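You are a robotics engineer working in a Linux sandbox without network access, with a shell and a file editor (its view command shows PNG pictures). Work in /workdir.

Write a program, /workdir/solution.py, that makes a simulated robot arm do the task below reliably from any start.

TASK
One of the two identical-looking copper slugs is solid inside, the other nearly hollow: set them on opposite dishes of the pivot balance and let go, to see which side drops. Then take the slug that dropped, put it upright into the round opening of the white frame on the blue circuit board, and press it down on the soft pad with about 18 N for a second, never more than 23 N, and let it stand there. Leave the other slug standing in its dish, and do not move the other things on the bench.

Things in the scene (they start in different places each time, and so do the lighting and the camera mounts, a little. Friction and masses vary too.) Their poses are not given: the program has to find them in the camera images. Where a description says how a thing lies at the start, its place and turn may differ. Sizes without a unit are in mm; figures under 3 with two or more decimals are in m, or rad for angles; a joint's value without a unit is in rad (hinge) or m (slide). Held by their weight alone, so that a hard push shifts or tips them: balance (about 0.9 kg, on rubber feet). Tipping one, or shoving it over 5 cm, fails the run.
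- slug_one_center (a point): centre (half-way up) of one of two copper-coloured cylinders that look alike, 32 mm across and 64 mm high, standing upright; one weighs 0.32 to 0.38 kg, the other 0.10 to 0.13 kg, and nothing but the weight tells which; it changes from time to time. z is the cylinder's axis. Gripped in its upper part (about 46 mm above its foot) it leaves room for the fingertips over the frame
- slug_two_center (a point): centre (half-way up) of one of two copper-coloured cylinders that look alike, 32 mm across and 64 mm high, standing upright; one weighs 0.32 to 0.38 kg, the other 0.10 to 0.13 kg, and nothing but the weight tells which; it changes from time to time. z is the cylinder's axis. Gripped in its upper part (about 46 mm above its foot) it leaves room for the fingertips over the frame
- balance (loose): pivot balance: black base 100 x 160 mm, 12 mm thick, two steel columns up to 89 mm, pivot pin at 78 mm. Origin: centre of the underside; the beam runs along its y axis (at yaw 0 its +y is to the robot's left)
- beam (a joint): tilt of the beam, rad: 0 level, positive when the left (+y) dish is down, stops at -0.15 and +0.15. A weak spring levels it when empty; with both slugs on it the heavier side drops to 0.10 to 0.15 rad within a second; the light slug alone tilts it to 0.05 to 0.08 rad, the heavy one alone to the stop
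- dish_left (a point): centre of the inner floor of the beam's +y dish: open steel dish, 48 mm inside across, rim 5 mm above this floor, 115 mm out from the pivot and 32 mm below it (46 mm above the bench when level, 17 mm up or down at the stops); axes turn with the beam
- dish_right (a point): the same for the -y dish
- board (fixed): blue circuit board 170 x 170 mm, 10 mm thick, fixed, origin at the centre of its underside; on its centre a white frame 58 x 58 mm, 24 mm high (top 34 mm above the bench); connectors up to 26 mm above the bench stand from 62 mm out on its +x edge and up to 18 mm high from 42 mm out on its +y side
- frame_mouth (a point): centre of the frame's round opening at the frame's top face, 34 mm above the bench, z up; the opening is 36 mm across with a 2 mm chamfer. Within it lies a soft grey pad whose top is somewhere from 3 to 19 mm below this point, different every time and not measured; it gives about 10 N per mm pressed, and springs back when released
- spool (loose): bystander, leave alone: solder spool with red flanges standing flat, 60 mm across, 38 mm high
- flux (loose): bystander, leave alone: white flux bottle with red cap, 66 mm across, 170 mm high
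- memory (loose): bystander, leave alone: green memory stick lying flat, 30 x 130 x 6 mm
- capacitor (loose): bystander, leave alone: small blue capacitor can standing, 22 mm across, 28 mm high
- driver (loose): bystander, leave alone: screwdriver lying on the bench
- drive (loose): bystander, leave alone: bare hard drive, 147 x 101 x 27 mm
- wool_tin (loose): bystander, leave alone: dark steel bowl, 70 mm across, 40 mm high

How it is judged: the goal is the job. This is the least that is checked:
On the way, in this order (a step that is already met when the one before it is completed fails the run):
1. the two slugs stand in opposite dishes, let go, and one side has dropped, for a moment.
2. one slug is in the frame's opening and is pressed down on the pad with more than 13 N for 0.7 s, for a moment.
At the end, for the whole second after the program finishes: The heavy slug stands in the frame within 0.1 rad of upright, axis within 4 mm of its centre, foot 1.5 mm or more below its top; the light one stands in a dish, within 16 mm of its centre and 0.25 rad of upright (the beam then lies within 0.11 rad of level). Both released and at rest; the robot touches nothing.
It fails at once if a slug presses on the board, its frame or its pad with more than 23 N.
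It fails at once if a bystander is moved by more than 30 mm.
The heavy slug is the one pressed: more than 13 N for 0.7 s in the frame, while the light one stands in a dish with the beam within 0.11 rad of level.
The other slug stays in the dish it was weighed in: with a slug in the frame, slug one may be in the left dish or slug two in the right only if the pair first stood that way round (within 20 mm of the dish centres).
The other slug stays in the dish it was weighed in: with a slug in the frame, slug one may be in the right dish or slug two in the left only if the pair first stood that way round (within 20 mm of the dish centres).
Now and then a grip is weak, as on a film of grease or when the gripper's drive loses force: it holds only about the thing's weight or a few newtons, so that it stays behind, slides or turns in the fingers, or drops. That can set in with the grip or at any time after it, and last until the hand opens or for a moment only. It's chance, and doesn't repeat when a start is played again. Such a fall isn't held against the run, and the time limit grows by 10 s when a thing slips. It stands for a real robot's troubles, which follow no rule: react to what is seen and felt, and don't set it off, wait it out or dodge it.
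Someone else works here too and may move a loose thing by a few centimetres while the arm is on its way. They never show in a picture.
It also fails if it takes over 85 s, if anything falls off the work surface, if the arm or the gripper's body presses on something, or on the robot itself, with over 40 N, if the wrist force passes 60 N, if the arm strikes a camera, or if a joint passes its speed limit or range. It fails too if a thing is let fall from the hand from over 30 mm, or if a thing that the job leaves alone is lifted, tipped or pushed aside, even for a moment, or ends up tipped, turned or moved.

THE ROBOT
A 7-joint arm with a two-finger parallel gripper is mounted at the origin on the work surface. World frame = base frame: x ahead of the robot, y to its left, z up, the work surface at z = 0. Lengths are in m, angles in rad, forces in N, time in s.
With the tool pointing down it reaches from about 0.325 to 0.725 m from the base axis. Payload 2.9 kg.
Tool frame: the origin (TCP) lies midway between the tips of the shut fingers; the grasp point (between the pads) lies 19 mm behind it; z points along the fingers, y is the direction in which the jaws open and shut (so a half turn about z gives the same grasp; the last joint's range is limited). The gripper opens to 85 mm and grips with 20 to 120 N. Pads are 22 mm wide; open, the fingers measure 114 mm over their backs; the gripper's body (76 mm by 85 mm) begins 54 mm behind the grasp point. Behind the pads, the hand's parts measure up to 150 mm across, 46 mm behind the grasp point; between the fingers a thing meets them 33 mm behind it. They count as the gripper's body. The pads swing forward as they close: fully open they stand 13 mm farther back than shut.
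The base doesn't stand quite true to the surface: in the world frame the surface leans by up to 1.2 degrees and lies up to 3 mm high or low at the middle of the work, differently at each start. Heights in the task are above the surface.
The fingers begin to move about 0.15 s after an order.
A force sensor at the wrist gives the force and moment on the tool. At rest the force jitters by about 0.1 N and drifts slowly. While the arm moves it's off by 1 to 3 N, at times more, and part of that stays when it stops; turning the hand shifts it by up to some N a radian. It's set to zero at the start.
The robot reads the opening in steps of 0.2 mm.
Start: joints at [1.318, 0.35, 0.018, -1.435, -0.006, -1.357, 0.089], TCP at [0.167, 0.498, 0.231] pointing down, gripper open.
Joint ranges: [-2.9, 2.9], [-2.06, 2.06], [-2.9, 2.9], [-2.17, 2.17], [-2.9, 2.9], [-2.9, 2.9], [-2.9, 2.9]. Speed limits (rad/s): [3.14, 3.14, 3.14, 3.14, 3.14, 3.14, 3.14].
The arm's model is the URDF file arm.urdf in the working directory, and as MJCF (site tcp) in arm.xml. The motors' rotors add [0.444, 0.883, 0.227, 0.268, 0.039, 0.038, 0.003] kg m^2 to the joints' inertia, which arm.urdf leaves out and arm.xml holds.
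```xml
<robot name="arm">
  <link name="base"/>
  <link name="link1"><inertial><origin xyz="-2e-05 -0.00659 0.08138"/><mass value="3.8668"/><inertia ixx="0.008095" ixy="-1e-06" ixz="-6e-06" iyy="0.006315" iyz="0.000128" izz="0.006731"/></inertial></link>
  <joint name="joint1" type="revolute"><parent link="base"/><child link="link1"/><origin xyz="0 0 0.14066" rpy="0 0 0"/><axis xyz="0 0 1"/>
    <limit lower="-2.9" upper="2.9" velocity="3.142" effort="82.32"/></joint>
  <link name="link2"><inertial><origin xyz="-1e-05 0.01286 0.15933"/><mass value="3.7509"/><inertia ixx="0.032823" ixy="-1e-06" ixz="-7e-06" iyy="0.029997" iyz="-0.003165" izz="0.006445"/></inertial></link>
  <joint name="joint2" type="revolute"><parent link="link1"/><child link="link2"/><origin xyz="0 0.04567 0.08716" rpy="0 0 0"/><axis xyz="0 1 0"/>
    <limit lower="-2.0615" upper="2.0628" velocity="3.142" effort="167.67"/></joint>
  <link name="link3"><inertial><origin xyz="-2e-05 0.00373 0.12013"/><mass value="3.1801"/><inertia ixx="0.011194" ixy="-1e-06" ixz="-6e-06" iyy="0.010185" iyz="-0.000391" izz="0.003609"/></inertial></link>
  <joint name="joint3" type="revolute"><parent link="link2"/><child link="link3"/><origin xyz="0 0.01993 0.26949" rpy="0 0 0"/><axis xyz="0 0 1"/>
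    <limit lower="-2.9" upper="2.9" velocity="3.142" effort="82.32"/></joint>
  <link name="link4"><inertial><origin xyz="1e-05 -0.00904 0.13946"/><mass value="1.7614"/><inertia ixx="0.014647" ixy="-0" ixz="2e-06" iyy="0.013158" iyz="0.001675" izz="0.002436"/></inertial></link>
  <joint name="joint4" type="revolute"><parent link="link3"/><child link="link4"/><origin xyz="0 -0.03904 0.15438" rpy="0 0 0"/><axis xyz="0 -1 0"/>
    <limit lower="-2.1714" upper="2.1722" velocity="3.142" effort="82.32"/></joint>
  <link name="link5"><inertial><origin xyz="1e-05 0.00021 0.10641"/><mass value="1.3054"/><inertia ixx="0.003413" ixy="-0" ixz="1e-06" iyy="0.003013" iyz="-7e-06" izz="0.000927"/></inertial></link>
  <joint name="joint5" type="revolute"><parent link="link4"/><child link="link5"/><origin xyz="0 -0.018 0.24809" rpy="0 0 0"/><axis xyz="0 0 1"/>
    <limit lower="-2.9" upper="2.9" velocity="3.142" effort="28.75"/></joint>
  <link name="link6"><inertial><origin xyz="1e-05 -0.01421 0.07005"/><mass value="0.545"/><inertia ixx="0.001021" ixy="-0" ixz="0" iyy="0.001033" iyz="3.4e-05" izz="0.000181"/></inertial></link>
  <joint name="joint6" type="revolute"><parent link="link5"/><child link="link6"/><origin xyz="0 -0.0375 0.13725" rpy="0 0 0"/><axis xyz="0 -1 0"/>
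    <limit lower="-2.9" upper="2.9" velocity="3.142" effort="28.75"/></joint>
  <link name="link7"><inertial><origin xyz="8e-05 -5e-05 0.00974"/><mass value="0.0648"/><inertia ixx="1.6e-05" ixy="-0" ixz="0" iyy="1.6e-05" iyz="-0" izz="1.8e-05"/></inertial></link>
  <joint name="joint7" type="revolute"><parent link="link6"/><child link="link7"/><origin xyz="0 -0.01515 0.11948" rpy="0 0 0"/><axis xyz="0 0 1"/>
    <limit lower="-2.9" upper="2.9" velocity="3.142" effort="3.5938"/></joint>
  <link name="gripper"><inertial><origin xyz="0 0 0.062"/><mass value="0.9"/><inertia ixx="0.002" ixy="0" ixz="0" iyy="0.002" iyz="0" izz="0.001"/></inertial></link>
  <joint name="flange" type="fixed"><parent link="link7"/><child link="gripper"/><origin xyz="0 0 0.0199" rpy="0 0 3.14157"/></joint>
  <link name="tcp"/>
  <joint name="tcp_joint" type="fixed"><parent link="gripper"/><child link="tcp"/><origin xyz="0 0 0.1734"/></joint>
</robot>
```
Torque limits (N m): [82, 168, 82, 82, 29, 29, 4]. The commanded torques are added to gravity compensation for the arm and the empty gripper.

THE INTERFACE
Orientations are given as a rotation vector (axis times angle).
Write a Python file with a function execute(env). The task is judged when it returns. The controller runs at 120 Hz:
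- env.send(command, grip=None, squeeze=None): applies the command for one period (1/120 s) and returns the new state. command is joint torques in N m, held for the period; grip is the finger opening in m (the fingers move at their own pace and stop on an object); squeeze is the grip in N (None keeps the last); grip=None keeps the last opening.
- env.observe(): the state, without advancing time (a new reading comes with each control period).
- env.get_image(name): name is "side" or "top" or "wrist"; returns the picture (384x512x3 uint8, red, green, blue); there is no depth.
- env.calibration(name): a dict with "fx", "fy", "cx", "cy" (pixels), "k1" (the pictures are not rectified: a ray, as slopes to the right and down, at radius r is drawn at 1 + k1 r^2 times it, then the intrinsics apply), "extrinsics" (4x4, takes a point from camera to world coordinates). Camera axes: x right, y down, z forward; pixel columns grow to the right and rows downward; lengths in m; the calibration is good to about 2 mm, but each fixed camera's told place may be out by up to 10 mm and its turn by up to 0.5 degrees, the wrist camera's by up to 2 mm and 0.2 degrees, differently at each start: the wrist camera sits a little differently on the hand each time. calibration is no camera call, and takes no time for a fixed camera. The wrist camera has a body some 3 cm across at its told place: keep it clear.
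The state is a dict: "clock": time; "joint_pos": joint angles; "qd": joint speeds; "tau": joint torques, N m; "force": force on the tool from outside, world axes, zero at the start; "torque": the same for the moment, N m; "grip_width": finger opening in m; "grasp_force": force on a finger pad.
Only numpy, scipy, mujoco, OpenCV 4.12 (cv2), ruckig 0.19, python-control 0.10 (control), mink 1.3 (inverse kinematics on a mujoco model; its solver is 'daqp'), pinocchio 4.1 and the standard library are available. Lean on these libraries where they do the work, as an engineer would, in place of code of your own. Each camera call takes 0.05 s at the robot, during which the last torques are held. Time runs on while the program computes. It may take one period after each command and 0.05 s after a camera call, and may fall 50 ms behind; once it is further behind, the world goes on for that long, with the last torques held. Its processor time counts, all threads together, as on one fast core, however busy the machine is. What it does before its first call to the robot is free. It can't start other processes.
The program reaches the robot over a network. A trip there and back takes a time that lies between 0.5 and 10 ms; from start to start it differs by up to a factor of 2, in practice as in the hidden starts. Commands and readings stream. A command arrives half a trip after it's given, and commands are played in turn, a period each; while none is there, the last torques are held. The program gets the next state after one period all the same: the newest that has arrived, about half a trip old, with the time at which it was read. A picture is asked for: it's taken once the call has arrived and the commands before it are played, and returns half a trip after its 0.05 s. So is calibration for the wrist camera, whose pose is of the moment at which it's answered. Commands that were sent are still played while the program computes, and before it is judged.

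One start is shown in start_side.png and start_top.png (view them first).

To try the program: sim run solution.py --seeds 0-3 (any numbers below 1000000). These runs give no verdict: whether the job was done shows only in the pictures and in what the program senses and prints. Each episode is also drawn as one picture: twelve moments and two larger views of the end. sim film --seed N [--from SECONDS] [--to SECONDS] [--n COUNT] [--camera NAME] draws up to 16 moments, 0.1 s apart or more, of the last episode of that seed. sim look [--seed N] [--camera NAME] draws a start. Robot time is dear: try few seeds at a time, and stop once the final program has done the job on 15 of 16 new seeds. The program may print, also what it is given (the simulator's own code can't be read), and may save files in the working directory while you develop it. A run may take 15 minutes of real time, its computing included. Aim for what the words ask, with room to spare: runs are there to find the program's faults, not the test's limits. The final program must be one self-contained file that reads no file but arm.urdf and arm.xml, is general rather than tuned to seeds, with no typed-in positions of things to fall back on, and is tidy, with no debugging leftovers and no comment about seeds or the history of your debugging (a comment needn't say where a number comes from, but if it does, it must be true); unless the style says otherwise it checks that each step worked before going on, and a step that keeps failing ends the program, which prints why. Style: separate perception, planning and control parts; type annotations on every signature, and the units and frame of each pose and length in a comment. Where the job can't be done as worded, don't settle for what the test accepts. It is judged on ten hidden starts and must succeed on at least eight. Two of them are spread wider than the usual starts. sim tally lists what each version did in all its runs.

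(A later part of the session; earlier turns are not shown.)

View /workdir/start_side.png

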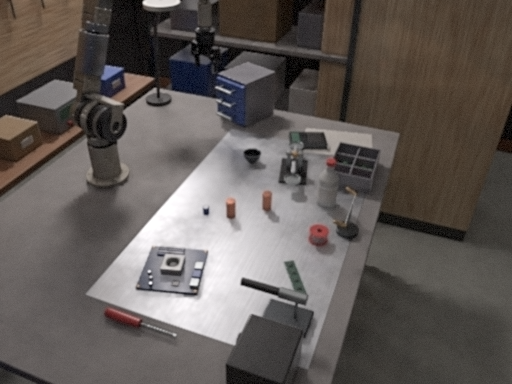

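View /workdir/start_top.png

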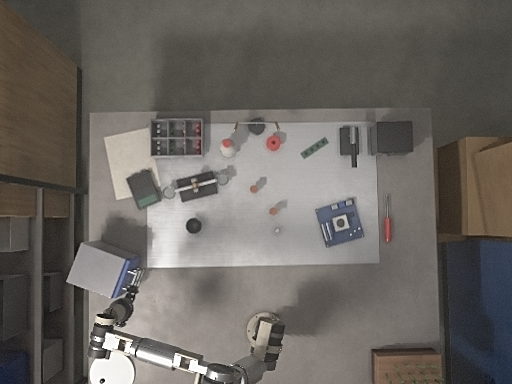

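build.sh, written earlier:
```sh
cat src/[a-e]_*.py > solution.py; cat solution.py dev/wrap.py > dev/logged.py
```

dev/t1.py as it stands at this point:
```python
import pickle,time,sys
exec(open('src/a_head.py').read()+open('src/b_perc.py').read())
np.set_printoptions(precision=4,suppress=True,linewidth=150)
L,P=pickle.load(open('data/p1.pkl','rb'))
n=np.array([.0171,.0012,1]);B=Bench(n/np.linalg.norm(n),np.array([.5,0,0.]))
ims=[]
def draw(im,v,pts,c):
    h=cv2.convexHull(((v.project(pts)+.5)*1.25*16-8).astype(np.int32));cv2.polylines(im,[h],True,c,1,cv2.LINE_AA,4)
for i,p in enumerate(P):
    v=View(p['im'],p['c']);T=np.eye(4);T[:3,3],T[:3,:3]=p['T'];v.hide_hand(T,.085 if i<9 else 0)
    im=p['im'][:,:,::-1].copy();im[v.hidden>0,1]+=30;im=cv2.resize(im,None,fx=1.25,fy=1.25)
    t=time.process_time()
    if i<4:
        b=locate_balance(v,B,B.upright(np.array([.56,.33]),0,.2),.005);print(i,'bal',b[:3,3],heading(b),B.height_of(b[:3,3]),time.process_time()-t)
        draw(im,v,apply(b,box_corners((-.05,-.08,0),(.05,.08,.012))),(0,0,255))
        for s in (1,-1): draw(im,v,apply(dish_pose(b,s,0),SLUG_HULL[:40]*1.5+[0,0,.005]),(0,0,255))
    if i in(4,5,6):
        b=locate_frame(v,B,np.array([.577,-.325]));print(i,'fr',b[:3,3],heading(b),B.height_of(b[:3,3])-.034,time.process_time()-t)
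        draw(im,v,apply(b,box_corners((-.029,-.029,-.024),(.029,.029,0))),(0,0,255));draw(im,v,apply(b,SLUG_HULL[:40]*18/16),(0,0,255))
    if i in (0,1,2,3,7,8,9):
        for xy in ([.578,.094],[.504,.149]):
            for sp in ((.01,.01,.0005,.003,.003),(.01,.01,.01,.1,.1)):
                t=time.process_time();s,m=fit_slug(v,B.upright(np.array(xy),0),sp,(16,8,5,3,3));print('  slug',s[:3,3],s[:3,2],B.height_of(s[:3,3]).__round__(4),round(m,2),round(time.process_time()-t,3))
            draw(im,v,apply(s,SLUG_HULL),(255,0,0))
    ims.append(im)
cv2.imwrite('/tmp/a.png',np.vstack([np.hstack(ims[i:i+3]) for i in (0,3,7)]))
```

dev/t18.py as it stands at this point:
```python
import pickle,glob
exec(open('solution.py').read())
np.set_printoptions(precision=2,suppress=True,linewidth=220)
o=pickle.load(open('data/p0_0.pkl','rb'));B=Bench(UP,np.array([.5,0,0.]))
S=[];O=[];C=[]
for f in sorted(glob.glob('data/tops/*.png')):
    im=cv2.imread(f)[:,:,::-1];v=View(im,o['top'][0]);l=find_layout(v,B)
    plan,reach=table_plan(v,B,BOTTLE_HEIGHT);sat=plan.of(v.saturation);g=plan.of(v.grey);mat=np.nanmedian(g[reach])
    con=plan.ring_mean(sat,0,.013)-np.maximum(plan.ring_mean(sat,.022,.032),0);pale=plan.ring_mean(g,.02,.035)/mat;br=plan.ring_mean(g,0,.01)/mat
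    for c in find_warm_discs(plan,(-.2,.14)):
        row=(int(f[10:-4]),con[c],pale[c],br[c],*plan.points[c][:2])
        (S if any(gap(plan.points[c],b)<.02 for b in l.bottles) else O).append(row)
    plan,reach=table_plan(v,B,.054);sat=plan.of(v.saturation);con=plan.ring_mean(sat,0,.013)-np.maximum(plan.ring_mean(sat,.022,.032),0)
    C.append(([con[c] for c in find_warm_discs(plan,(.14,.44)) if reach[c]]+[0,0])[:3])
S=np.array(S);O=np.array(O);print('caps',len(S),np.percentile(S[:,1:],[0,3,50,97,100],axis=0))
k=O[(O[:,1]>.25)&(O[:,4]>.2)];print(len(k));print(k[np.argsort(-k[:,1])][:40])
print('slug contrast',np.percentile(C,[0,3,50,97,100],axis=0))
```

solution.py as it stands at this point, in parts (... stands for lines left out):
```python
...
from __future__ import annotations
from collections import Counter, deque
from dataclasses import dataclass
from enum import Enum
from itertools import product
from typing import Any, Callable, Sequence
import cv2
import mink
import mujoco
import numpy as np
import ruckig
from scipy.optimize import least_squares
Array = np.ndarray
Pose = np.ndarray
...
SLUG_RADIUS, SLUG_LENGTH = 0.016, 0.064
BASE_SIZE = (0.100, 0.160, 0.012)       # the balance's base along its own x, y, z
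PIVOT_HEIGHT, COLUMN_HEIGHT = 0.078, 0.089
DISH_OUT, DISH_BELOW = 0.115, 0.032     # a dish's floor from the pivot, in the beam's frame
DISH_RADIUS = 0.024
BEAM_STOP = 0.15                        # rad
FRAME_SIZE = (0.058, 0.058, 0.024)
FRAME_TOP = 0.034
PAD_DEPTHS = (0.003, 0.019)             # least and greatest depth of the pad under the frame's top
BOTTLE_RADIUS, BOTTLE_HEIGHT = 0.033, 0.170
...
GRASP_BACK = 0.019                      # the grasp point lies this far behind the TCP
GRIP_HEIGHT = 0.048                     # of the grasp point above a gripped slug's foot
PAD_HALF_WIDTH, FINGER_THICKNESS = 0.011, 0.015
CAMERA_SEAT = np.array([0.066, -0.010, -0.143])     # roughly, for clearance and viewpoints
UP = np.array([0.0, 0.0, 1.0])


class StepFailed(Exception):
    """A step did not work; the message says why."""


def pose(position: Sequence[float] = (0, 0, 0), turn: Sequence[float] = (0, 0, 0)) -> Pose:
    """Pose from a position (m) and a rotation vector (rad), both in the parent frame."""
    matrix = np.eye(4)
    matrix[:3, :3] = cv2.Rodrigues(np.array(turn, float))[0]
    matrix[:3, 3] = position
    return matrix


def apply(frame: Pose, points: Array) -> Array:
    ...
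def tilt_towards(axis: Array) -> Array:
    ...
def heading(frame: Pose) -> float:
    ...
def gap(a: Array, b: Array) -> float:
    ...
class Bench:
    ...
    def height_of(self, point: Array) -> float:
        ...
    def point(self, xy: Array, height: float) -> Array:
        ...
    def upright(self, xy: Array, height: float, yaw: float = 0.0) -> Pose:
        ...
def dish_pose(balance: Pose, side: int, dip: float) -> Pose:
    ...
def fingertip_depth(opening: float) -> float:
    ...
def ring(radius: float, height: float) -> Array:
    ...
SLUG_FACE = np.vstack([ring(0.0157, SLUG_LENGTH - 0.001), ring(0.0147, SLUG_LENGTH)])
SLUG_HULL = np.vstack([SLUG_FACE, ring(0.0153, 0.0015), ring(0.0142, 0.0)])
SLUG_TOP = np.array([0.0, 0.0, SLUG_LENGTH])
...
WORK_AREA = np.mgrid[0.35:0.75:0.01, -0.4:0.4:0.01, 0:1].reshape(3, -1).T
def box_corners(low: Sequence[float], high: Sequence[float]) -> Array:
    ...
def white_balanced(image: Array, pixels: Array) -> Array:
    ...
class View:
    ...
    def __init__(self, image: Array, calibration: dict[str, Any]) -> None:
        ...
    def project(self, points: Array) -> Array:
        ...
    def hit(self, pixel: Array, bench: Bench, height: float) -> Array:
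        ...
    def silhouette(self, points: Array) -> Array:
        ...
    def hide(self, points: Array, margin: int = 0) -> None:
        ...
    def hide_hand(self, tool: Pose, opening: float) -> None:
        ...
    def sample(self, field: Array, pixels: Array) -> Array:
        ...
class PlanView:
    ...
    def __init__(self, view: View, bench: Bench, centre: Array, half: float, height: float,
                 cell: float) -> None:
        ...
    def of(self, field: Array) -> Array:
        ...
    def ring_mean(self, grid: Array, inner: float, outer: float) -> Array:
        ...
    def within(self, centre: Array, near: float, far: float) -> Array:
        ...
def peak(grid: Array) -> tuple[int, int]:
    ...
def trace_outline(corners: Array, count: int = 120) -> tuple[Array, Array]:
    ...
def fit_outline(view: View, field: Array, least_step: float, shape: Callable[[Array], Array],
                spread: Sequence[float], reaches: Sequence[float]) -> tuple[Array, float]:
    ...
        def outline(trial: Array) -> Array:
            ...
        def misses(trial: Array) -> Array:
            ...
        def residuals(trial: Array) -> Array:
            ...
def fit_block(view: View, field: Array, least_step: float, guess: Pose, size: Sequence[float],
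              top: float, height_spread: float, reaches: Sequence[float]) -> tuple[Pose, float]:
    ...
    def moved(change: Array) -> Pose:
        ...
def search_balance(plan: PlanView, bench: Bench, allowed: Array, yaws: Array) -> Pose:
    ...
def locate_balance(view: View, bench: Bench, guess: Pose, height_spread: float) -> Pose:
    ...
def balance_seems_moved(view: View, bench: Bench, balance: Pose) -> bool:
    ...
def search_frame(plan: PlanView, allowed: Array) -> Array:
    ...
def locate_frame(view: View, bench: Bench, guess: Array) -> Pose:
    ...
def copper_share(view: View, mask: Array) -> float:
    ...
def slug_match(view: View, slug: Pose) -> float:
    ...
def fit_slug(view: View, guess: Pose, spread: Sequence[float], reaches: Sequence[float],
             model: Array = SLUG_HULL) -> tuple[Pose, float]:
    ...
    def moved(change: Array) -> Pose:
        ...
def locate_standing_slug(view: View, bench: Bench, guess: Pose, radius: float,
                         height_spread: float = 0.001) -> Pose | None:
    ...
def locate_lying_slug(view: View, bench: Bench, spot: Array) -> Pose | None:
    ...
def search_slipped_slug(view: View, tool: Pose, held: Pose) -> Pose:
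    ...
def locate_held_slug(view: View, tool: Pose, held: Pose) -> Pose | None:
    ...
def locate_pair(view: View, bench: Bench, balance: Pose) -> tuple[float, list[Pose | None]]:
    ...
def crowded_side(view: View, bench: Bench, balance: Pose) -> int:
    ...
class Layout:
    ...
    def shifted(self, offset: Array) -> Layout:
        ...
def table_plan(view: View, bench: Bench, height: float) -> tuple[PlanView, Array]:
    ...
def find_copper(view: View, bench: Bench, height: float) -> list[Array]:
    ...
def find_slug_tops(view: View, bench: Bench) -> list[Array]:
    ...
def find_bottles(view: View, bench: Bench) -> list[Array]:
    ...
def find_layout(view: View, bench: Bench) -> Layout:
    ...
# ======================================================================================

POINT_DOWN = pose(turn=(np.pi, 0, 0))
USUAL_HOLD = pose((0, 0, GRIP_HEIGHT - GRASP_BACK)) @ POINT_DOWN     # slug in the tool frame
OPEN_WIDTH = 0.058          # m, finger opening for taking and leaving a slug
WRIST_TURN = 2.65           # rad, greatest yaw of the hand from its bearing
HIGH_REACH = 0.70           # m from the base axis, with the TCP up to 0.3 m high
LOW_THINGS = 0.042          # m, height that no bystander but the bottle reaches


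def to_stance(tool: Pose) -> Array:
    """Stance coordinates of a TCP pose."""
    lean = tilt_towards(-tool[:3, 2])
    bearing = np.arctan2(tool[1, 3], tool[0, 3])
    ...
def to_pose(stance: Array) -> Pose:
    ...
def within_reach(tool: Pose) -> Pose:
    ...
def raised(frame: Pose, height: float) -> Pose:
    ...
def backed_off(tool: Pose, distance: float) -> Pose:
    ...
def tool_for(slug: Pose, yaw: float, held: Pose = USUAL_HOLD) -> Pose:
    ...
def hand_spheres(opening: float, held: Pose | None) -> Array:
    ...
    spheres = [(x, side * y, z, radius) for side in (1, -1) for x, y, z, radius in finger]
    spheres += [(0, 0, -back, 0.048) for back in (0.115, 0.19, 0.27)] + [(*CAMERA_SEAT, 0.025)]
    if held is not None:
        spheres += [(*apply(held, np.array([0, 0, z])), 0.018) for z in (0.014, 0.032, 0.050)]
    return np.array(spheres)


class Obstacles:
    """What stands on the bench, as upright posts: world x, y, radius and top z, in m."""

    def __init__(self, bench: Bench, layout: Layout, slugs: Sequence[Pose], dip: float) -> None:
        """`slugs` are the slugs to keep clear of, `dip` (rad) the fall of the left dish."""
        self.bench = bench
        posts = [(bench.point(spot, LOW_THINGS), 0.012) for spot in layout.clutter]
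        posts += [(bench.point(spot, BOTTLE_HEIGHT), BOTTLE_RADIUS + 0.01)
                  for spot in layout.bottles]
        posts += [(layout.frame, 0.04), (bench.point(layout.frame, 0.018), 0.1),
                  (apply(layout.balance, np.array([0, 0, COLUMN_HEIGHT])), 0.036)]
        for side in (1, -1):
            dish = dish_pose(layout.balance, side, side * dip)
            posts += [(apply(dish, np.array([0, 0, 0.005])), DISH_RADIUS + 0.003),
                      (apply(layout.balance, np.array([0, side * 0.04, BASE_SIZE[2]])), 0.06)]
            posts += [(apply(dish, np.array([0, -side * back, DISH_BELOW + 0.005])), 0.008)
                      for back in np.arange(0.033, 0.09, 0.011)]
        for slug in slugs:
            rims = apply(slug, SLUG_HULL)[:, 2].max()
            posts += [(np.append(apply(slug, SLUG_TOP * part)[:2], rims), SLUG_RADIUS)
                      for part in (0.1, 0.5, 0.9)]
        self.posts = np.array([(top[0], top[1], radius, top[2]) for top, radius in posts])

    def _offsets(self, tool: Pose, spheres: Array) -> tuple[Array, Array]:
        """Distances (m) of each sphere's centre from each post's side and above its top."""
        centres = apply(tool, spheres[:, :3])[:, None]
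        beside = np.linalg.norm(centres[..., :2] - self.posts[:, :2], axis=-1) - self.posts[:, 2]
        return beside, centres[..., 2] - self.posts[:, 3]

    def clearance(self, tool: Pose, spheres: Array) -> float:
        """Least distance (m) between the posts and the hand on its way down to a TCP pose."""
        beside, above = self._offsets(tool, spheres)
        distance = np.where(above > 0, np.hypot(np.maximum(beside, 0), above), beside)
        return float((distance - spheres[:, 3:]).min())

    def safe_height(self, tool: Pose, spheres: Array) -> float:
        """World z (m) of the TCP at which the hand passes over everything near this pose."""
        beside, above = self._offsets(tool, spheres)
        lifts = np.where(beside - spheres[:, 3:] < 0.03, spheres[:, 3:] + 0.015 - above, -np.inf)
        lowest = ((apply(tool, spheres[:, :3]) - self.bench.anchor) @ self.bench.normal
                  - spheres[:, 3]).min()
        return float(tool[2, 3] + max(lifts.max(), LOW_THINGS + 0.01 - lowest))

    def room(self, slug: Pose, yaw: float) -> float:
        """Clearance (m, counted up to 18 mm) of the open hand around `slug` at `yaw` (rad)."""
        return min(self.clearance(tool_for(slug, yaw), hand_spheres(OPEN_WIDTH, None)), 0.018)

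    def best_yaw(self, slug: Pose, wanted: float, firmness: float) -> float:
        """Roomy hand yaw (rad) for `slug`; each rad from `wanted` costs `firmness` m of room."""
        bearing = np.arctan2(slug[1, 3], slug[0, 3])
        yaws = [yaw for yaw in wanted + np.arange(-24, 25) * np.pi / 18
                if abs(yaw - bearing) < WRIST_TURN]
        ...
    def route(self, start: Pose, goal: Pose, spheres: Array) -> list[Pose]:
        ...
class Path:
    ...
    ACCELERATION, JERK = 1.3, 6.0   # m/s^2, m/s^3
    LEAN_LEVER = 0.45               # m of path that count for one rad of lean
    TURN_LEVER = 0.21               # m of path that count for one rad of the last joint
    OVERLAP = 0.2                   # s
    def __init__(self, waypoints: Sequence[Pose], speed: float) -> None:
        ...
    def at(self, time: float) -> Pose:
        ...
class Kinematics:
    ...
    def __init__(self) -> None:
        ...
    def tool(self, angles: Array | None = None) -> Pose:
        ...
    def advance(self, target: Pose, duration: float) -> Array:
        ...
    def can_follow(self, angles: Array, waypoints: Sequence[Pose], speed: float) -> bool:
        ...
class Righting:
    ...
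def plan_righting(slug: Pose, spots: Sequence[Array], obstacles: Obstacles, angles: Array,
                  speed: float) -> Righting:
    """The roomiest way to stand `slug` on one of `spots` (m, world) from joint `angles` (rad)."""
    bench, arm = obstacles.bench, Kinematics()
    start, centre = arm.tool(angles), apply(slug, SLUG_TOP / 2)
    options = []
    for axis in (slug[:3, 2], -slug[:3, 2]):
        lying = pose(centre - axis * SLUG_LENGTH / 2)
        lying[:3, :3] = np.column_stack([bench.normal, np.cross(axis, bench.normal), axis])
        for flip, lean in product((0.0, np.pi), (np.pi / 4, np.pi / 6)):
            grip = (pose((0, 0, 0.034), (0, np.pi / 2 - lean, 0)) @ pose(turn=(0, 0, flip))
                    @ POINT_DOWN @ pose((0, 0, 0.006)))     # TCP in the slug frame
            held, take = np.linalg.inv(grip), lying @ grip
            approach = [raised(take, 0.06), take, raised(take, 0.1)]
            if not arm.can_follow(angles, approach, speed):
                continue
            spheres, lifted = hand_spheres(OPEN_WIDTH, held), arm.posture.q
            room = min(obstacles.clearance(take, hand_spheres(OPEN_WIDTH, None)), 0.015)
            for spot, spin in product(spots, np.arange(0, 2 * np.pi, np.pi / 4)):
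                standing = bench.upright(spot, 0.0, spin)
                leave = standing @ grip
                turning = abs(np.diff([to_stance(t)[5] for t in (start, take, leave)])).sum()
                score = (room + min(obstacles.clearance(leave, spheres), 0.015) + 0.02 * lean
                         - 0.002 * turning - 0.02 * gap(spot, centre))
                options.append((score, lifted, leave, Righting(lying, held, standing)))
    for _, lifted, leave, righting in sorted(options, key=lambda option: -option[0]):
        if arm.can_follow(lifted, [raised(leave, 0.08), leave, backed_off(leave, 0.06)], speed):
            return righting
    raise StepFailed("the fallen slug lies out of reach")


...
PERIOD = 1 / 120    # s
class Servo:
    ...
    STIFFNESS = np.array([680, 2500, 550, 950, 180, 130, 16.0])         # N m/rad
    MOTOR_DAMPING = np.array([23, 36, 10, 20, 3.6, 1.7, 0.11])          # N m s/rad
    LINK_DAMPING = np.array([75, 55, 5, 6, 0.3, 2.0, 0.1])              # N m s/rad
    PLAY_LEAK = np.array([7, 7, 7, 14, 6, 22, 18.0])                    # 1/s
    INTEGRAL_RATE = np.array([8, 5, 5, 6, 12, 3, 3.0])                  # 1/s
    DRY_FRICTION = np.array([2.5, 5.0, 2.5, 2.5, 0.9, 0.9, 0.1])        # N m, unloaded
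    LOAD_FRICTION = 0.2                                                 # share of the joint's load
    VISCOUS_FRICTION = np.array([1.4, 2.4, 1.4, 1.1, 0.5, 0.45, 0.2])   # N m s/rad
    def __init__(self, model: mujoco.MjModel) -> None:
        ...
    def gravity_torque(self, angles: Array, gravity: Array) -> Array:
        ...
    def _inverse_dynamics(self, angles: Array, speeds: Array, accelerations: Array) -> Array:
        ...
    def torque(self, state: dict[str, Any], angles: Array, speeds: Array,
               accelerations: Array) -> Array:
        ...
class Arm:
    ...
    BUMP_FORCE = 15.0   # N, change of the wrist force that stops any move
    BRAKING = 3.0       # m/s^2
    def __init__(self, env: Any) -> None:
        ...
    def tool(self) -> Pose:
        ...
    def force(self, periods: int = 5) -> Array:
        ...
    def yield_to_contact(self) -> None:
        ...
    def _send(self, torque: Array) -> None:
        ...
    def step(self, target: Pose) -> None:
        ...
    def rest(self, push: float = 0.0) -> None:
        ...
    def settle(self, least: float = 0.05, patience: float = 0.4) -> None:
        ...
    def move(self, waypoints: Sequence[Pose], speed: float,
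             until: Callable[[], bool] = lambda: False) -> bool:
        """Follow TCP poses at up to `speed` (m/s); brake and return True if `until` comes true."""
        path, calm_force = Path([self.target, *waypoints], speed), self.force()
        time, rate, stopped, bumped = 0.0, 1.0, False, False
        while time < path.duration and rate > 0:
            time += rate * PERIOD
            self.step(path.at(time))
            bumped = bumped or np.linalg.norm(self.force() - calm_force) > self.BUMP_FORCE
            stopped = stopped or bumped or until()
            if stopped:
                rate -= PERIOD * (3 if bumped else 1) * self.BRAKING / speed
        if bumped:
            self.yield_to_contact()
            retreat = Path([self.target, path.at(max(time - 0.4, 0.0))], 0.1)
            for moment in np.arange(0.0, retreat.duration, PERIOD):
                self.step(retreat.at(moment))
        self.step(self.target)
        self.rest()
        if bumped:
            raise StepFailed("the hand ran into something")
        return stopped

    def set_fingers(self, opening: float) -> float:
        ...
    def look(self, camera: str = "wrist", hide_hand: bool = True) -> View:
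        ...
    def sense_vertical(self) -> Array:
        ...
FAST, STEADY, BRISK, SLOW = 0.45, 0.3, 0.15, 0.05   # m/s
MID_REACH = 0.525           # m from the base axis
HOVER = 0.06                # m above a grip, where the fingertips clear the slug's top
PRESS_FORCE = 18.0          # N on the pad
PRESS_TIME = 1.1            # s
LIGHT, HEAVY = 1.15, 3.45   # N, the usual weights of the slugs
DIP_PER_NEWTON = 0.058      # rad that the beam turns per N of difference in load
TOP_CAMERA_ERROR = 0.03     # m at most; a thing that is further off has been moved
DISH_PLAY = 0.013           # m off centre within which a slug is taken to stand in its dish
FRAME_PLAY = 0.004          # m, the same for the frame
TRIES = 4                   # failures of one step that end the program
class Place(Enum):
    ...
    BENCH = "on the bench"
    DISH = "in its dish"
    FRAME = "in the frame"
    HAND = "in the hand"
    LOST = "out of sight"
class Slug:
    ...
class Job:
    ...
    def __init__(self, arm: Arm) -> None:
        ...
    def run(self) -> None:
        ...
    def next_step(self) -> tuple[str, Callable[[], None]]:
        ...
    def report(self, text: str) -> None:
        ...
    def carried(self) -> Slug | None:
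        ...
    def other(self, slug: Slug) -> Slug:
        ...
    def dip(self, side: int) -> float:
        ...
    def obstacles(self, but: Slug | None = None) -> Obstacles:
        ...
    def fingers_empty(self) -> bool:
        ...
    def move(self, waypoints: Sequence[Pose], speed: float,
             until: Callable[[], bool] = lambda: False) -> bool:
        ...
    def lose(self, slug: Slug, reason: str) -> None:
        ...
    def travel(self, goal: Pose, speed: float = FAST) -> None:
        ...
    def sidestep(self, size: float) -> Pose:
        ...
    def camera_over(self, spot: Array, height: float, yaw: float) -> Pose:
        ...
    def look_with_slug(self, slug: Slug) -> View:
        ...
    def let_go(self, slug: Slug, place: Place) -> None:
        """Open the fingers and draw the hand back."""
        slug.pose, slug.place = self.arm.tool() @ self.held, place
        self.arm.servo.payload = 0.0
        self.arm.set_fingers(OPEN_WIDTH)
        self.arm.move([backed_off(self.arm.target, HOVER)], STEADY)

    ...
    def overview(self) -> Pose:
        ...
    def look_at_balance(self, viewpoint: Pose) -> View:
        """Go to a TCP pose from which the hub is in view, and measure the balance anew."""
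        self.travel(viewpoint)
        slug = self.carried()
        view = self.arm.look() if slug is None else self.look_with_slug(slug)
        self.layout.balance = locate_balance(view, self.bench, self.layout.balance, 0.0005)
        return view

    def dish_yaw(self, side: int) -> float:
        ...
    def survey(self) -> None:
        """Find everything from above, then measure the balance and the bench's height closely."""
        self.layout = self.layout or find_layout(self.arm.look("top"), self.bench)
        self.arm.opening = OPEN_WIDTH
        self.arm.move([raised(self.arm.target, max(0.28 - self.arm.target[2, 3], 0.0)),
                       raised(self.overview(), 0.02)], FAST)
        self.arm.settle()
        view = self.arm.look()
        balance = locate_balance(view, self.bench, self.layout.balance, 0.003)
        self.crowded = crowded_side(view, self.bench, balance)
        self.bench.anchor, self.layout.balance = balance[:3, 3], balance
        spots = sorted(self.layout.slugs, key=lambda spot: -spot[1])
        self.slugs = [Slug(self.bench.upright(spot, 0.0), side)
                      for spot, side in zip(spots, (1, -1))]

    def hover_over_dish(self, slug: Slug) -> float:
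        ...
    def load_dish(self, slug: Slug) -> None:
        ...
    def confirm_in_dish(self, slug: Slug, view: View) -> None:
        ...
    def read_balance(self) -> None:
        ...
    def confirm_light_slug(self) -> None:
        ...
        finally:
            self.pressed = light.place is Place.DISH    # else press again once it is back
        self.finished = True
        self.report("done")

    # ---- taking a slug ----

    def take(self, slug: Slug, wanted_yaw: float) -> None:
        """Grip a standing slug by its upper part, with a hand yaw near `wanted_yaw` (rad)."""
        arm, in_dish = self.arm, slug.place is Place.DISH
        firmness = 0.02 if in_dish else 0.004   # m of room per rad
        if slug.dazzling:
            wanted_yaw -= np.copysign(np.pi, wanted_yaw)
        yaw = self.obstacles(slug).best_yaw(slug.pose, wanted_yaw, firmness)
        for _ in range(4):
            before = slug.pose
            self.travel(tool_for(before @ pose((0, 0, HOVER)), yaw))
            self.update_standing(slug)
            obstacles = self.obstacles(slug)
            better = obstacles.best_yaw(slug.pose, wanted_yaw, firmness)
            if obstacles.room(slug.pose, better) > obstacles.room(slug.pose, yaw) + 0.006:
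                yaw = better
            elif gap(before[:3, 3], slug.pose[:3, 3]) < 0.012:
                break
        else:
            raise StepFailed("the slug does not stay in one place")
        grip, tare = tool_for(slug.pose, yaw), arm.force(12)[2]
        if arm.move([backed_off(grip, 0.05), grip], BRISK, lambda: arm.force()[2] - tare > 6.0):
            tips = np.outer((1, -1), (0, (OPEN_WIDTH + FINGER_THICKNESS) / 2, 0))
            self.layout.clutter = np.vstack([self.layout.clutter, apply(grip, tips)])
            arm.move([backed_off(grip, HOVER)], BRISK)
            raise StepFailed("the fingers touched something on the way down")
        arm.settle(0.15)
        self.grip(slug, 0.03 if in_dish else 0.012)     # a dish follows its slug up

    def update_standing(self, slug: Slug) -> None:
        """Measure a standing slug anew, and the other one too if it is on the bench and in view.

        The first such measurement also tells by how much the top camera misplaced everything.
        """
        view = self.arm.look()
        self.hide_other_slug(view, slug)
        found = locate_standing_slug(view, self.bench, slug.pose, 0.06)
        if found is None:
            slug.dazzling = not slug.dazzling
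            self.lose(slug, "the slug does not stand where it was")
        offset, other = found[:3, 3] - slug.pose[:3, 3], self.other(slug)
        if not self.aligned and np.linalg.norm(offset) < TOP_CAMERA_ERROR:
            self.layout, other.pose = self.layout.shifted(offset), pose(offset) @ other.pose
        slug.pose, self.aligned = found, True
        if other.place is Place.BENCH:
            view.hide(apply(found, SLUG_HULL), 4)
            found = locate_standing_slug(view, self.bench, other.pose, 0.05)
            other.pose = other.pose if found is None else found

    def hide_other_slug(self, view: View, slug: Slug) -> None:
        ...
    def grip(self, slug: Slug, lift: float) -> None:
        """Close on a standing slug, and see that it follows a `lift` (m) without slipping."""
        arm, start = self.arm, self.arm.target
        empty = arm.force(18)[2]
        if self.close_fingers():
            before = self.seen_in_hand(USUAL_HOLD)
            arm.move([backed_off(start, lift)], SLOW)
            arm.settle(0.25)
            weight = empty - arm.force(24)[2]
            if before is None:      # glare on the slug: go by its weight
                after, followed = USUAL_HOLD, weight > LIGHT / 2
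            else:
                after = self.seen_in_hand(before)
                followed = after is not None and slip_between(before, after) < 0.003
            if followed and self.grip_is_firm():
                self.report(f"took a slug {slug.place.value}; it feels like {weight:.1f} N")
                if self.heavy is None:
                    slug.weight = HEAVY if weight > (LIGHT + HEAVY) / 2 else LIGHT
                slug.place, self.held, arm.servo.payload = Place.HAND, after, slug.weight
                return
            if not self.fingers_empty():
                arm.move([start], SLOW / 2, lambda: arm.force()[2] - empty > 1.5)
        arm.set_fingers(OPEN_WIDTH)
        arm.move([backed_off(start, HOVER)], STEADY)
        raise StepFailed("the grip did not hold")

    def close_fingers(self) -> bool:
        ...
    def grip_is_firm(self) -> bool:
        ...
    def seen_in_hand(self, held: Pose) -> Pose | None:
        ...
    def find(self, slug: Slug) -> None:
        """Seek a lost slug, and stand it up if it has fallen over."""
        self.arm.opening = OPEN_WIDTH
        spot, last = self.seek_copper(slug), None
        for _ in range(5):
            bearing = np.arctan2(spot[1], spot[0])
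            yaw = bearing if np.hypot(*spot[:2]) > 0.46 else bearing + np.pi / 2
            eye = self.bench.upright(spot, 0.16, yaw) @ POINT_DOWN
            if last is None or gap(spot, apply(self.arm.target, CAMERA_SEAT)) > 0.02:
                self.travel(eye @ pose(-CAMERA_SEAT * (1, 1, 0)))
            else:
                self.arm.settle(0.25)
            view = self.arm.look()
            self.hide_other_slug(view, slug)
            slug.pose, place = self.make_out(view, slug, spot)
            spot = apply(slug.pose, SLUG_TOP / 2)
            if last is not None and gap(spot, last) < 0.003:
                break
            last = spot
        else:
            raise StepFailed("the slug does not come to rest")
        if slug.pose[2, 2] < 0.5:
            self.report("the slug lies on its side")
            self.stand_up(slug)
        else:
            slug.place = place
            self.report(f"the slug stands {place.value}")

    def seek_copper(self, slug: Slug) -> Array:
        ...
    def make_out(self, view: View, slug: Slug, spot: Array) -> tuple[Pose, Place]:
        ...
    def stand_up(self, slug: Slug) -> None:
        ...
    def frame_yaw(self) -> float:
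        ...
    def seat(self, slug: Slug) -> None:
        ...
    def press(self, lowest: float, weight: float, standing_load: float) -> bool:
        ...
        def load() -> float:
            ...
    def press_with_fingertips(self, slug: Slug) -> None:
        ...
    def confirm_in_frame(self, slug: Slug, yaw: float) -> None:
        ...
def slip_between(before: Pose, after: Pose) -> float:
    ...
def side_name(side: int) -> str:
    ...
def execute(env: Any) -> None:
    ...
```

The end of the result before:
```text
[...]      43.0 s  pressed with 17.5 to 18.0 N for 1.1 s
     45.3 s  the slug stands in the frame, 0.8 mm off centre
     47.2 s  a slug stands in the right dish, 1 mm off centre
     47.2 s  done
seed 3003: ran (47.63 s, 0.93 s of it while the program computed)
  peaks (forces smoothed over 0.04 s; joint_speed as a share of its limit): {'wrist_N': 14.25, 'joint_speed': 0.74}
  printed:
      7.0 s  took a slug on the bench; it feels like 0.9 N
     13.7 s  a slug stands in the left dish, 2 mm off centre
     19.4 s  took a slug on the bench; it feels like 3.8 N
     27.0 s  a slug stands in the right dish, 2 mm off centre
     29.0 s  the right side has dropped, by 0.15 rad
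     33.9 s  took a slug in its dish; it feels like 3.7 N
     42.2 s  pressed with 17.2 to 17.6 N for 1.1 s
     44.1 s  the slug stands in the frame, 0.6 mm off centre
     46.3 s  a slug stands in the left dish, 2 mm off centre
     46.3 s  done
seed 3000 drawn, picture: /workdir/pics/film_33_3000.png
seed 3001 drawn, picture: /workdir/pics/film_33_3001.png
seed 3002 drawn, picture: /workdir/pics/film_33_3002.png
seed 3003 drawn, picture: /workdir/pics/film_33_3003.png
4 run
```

```bash
cd /workdir && sim run solution.py --seeds 3004-3007
```

```text
seed 3004: ran (51.46 s, 0.97 s of it while the program computed)
  peaks (forces smoothed over 0.04 s; joint_speed as a share of its limit): {'wrist_N': 15.46, 'joint_speed': 0.72}
  printed:
      8.9 s  took a slug on the bench; it feels like 3.4 N
     16.7 s  a slug stands in the left dish, 1 mm off centre
     22.7 s  took a slug on the bench; it feels like 1.1 N
     29.0 s  a slug stands in the right dish, 3 mm off centre
     31.0 s  the left side has dropped, by 0.13 rad
     36.2 s  took a slug in its dish; it feels like 3.1 N
     45.7 s  pressed with 17.4 to 18.0 N for 1.1 s
     48.0 s  the slug stands in the frame, 0.6 mm off centre
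     50.1 s  a slug stands in the right dish, 3 mm off centre
     50.1 s  done
seed 3005: ran (18.08 s, 0.45 s of it while the program computed)
  peaks (forces smoothed over 0.04 s; joint_speed as a share of its limit): {'wrist_N': 16.45, 'joint_speed': 0.66}; upsets: ['balance was moved 35 mm at 3.5 s']
  printed:
      7.8 s  could not load the left dish: the hand ran into something
     10.8 s  could not load the left dish: the hand ran into something
     13.8 s  could not load the left dish: the hand ran into something
     16.8 s  could not load the left dish: the hand ran into something
    Gave up: failed 4 times to load the left dish: the hand ran into something
seed 3006: ran (50.54 s, 1.1 s of it while the program computed)
  peaks (forces smoothed over 0.04 s; joint_speed as a share of its limit): {'wrist_N': 15.01, 'joint_speed': 0.68}; upsets: ['balance was moved 27 mm at 4.3 s']
  printed:
      8.4 s  took a slug on the bench; it feels like 3.5 N
     16.1 s  a slug stands in the left dish, 1 mm off centre
     21.5 s  took a slug on the bench; it feels like 1.7 N
     28.4 s  a slug stands in the right dish, 0 mm off centre
     30.5 s  the left side has dropped, by 0.13 rad
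     35.3 s  took a slug in its dish; it feels like 3.3 N
     44.8 s  pressed with 17.4 to 17.7 N for 1.1 s
     47.1 s  the slug stands in the frame, 0.2 mm off centre
     49.2 s  a slug stands in the right dish, 1 mm off centre
     49.2 s  done
seed 3007: ran (51.48 s, 1.18 s of it while the program computed)
  peaks (forces smoothed over 0.04 s; joint_speed as a share of its limit): {'wrist_N': 15.65, 'joint_speed': 0.72}; upsets: ['balance was moved 22 mm at 4.3 s']
  printed:
      8.7 s  took a slug on the bench; it feels like 3.8 N
     16.5 s  a slug stands in the left dish, 0 mm off centre
     22.3 s  took a slug on the bench; it feels like 1.2 N
     28.8 s  a slug stands in the right dish, 2 mm off centre
     30.8 s  the left side has dropped, by 0.15 rad
     36.0 s  took a slug in its dish; it feels like 3.8 N
     45.9 s  pressed with 17.6 to 18.7 N for 1.1 s
     48.0 s  the slug stands in the frame, 0.7 mm off centre
     50.1 s  a slug stands in the right dish, 2 mm off centre
     50.1 s  done
seed 3004 drawn, picture: /workdir/pics/film_37_3004.png
seed 3005 drawn, picture: /workdir/pics/film_37_3005.png
seed 3006 drawn, picture: /workdir/pics/film_37_3006.png
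seed 3007 drawn, picture: /workdir/pics/film_37_3007.png
4 run
```

```bash
cd /workdir && sim film --seed 3005 --from 3 --to 8 --n 12 --camera wrist; sim film --seed 3005 --from 3 --to 8 --n 12 --camera side
```

View /workdir/pics/film_37_3005.png

```text
picture: /workdir/pics/part_1_3005.png
picture: /workdir/pics/part_2_3005.png
```

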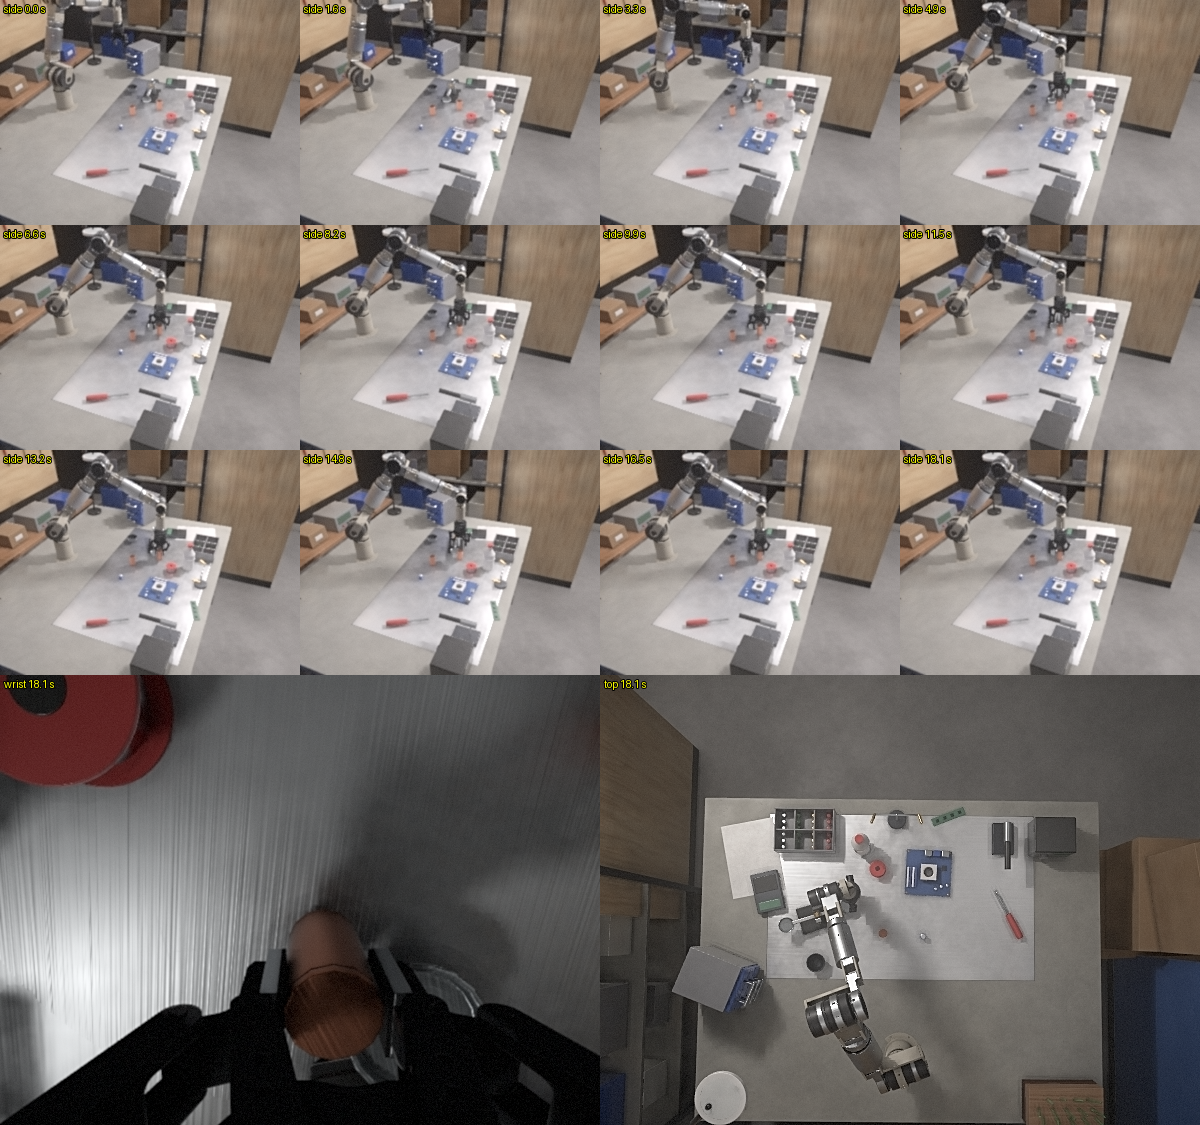

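View /workdir/pics/part_1_3005.png

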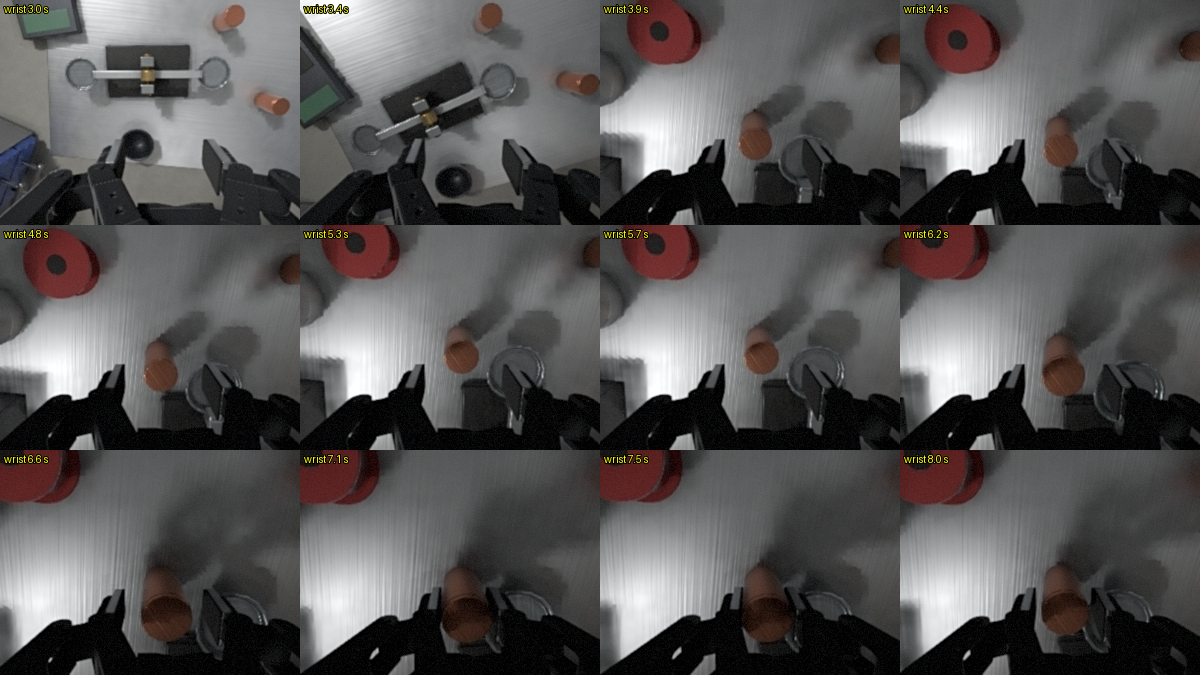

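```bash
cd /workdir && cp solution.py dev/v_3000.py && python - <<'E'
def edit(f,pairs):
    s=open(f).read()
    for a,b in pairs:
        assert s.count(a)==1,(f,s.count(a),a)
        s=s.replace(a,b)
    open(f,'w').write(s)
edit('src/a_head.py',[('''def pose(position''','''class Contact(StepFailed):
    """The hand has met something that was not known to be there."""


def pose(position''')])
edit('src/d_ctrl.py',[('raise StepFailed("the hand ran into something")','raise Contact("the hand ran into something")')])
s=open('src/c_plan.py').read()
a=s.index("        posts = [(bench.point(spot, LOW_THINGS)");b=s.index("        for slug in slugs:")
s=s[:a]+'''        posts = [(apply(layout.balance, np.array([0, 0, COLUMN_HEIGHT])), 0.036)]
        for side in (1, -1):
            dish = dish_pose(layout.balance, side, side * dip)
            posts += [(apply(dish, np.array([0, 0, 0.005])), DISH_RADIUS + 0.003),
                      (apply(layout.balance, np.array([0, side * 0.04, BASE_SIZE[2]])), 0.06)]
            posts += [(apply(dish, np.array([0, -side * back, DISH_BELOW + 0.005])), 0.008)
                      for back in np.arange(0.033, 0.09, 0.011)]
        self.balance_posts = slice(len(posts))
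        posts += [(bench.point(spot, LOW_THINGS), 0.012) for spot in layout.clutter]
        posts += [(bench.point(spot, BOTTLE_HEIGHT), BOTTLE_RADIUS + 0.01)
                  for spot in layout.bottles]
        posts += [(layout.frame, 0.04), (bench.point(layout.frame, 0.018), 0.1)]
'''+s[b:]
open('src/c_plan.py','w').write(s)
edit('src/c_plan.py',[('''    def clearance(self, tool: Pose, spheres: Array) -> float:
        """Least distance (m) between the posts and the hand on its way down to a TCP pose."""
''','''    def clearance(self, tool: Pose, spheres: Array, posts: slice = slice(None)) -> float:
        """Least distance (m) between `posts` and the hand on its way down to a TCP pose."""
'''),
("return float((distance - spheres[:, 3:]).min())","return float((distance - spheres[:, 3:])[:, posts].min())"),
('''    def room(self, slug: Pose, yaw: float) -> float:
        """Clearance (m, counted up to 18 mm) of the open hand around `slug` at `yaw` (rad)."""
        return min(self.clearance(tool_for(slug, yaw), hand_spheres(OPEN_WIDTH, None)), 0.018)
''','''    def leeway(self, slug: Pose, yaw: float) -> float:
        """How far (m) the balance may move before it meets the open hand at `slug`, `yaw` (rad)."""
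        return self.clearance(tool_for(slug, yaw), OPEN_HAND, self.balance_posts)

    def room(self, slug: Pose, yaw: float) -> float:
        """Merit (m) of the open hand at `slug`, `yaw` (rad): its clearance and some leeway."""
        return (min(self.clearance(tool_for(slug, yaw), OPEN_HAND), 0.018)
                + 0.3 * min(self.leeway(slug, yaw), SHOVE))
'''),
('''class Obstacles:''','''OPEN_HAND = hand_spheres(OPEN_WIDTH, None)


class Obstacles:'''),
("obstacles.clearance(take, hand_spheres(OPEN_WIDTH, None))","obstacles.clearance(take, OPEN_HAND)"),
("LOW_THINGS = 0.042 ","SHOVE = 0.04                # m by which someone else may move the balance\nLOW_THINGS = 0.042 "),
])
s=open('src/e_task.py').read()
a=s.index("    def take(self");b=s.index("    def update_standing(self")
s=s[:a]+'''    def take(self, slug: Slug, wanted_yaw: float) -> None:
        """Grip a standing slug by its upper part, with a hand yaw near `wanted_yaw` (rad)."""
        arm, yaw = self.arm, self.hover_over_slug(slug, wanted_yaw)
        grip, tare = tool_for(slug.pose, yaw), arm.force(12)[2]
        try:
            if arm.move([backed_off(grip, 0.05), grip], BRISK, lambda: arm.force()[2] - tare > 6.0):
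                raise Contact("the fingers touched something on the way down")
            arm.settle(0.15)
            self.grip(slug, 0.03 if slug.place is Place.DISH else 0.012)    # a dish follows it up
        except StepFailed as reason:
            if isinstance(reason, Contact):     # keep the fingertips away from there next time
                tips = np.outer((1, -1), (0, (OPEN_WIDTH + FINGER_THICKNESS) / 2, 0))
                self.layout.clutter = np.vstack([self.layout.clutter, apply(grip, tips)])
            arm.set_fingers(OPEN_WIDTH)
            arm.move([backed_off(grip, HOVER)], STEADY)
            raise

    def hover_over_slug(self, slug: Slug, wanted_yaw: float) -> float:
        """Bring the open hand over a standing slug and measure it; return the hand yaw (rad)."""
        firmness = 0.02 if slug.place is Place.DISH else 0.004      # m of room per rad
        if slug.dazzling:
            wanted_yaw -= np.copysign(np.pi, wanted_yaw)
        yaw, balance_checked = self.obstacles(slug).best_yaw(slug.pose, wanted_yaw, firmness), False
        for _ in range(5):
            before = slug.pose
            self.travel(tool_for(before @ pose((0, 0, HOVER)), yaw))
            view = self.arm.look()
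            self.update_standing(slug, view)
            on_target = gap(before[:3, 3], slug.pose[:3, 3]) < 0.012
            if (not balance_checked and self.obstacles(slug).leeway(slug.pose, yaw) < SHOVE
                    and balance_seems_moved(view, self.bench, self.layout.balance)):
                self.look_at_balance(self.overview())
                balance_checked, on_target = True, False
            obstacles = self.obstacles(slug)
            better = obstacles.best_yaw(slug.pose, wanted_yaw, firmness)
            if obstacles.room(slug.pose, better) > obstacles.room(slug.pose, yaw) + 0.006:
                yaw = better
            elif on_target:
                return yaw
        raise StepFailed("the slug does not stay in one place")

'''+s[b:]
open('src/e_task.py','w').write(s)
edit('src/e_task.py',[("def update_standing(self, slug: Slug) -> None:","def update_standing(self, slug: Slug, view: View) -> None:"),
('''        """
        view = self.arm.look()
        self.hide_other_slug(view, slug)
        found = locate_standing_slug(view, self.bench, slug.pose, 0.06)''','''        """
        self.hide_other_slug(view, slug)
        found = locate_standing_slug(view, self.bench, slug.pose, 0.06)'''),
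('''        arm.set_fingers(OPEN_WIDTH)
        arm.move([backed_off(start, HOVER)], STEADY)
        raise StepFailed("the grip did not hold")''','''        raise StepFailed("the grip did not hold")'''),
])
E
sh build.sh; awk 'length>100{print FILENAME": "FNR": "length}' solution.py
cat > dev/t22.py <<'E'
import pickle,glob,time,dataclasses
exec(open('solution.py').read())
np.set_printoptions(precision=3,suppress=True,linewidth=220)
o=pickle.load(open('data/p0_0.pkl','rb'));B=Bench(UP,np.array([.5,0,0.]));rng=np.random.default_rng(0)
R=[]
for f in sorted(glob.glob('data/tops/*.png')):
    l=find_layout(View(cv2.imread(f)[:,:,::-1],o['top'][0]),B)
    S=[B.upright(s,0) for s in sorted(l.slugs,key=lambda s:-s[1])]
    for k,(s,side) in enumerate(zip(S,(1,-1))):
        ob=Obstacles(B,l,S[1:] if k==0 else [],0);w=heading(l.balance)-side*np.pi/2
        t0=time.process_time();y=ob.best_yaw(s,w,.004);dt=time.process_time()-t0
        old=max([y_ for y_ in w+np.arange(-24,25)*np.pi/18 if abs(y_-np.arctan2(s[1,3],s[0,3]))<WRIST_TURN],key=lambda y_:min(ob.clearance(tool_for(s,y_),OPEN_HAND),.018)-.004*abs(y_-w))
        hit=[0,0]
        for n in range(24):
            a=n*np.pi/12;d=rng.uniform(.015,.036);m=Obstacles(B,dataclasses.replace(l,balance=pose((d*np.cos(a),d*np.sin(a),0))@l.balance),[],0)
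            for j,yy in enumerate((old,y)): hit[j]+=(m.leeway(s,yy)<0)/24
        R.append((int(f[10:-4]),k,y-w,old-w,ob.clearance(tool_for(s,y),OPEN_HAND),ob.leeway(s,y),ob.leeway(s,old),*hit,dt))
R=np.array(R);print('mean hit old/new',R[:,7:9].mean(0),'leeway<shove',(R[:,5]<SHOVE).mean(),(R[:,6]<SHOVE).mean(),'mean turn',abs(R[:,2:4]).mean(0),'dt',R[:,9].mean(),'min clearance',np.sort(R[:,4])[:8]);print(R[np.argsort(R[:,5])][:14,:9])
E
python dev/t22.py
```

```text
mean hit old/new [0.022 0.001] leeway<shove 0.21782178217821782 0.36633663366336633 mean turn [0.264 0.067] dt 0.01766743303960391 min clearance [0.018 0.018 0.02  0.02  0.021 0.022 0.023 0.023]
[[ 228.       0.      -0.175    0.       0.023    0.023    0.019    0.167    0.083]
 [ 422.       0.       0.       0.       0.029    0.029    0.029    0.       0.   ]
 [ 424.       0.      -0.873   -0.524    0.03     0.03     0.019    0.167    0.083]
 [ 400.       0.      -0.698    0.       0.03     0.03     0.02     0.       0.   ]
 [2000.       0.      -0.698   -0.349    0.031    0.031    0.021    0.042    0.   ]
 [ 455.       0.      -0.873   -0.524    0.031    0.031    0.021    0.125    0.042]
 [ 410.       0.      -0.349    0.       0.031    0.031    0.022    0.125    0.   ]
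 [ 447.       1.       1.222    0.873    0.032    0.032    0.019    0.167    0.   ]
 [ 439.       0.       1.222   -0.698    0.02     0.032    0.021    0.042    0.   ]
 [ 402.       1.      -1.396    0.698    0.032    0.032    0.019    0.083    0.   ]
 [ 423.       0.       0.       0.       0.034    0.034    0.034    0.       0.   ]
 [ 418.       0.       1.571    0.873    0.03     0.034    0.02     0.083    0.   ]
 [ 201.       1.       0.       0.       0.034    0.034    0.034    0.       0.   ]
 [ 445.       1.      -1.571   -0.698    0.034    0.034    0.019    0.125    0.   ]]
```

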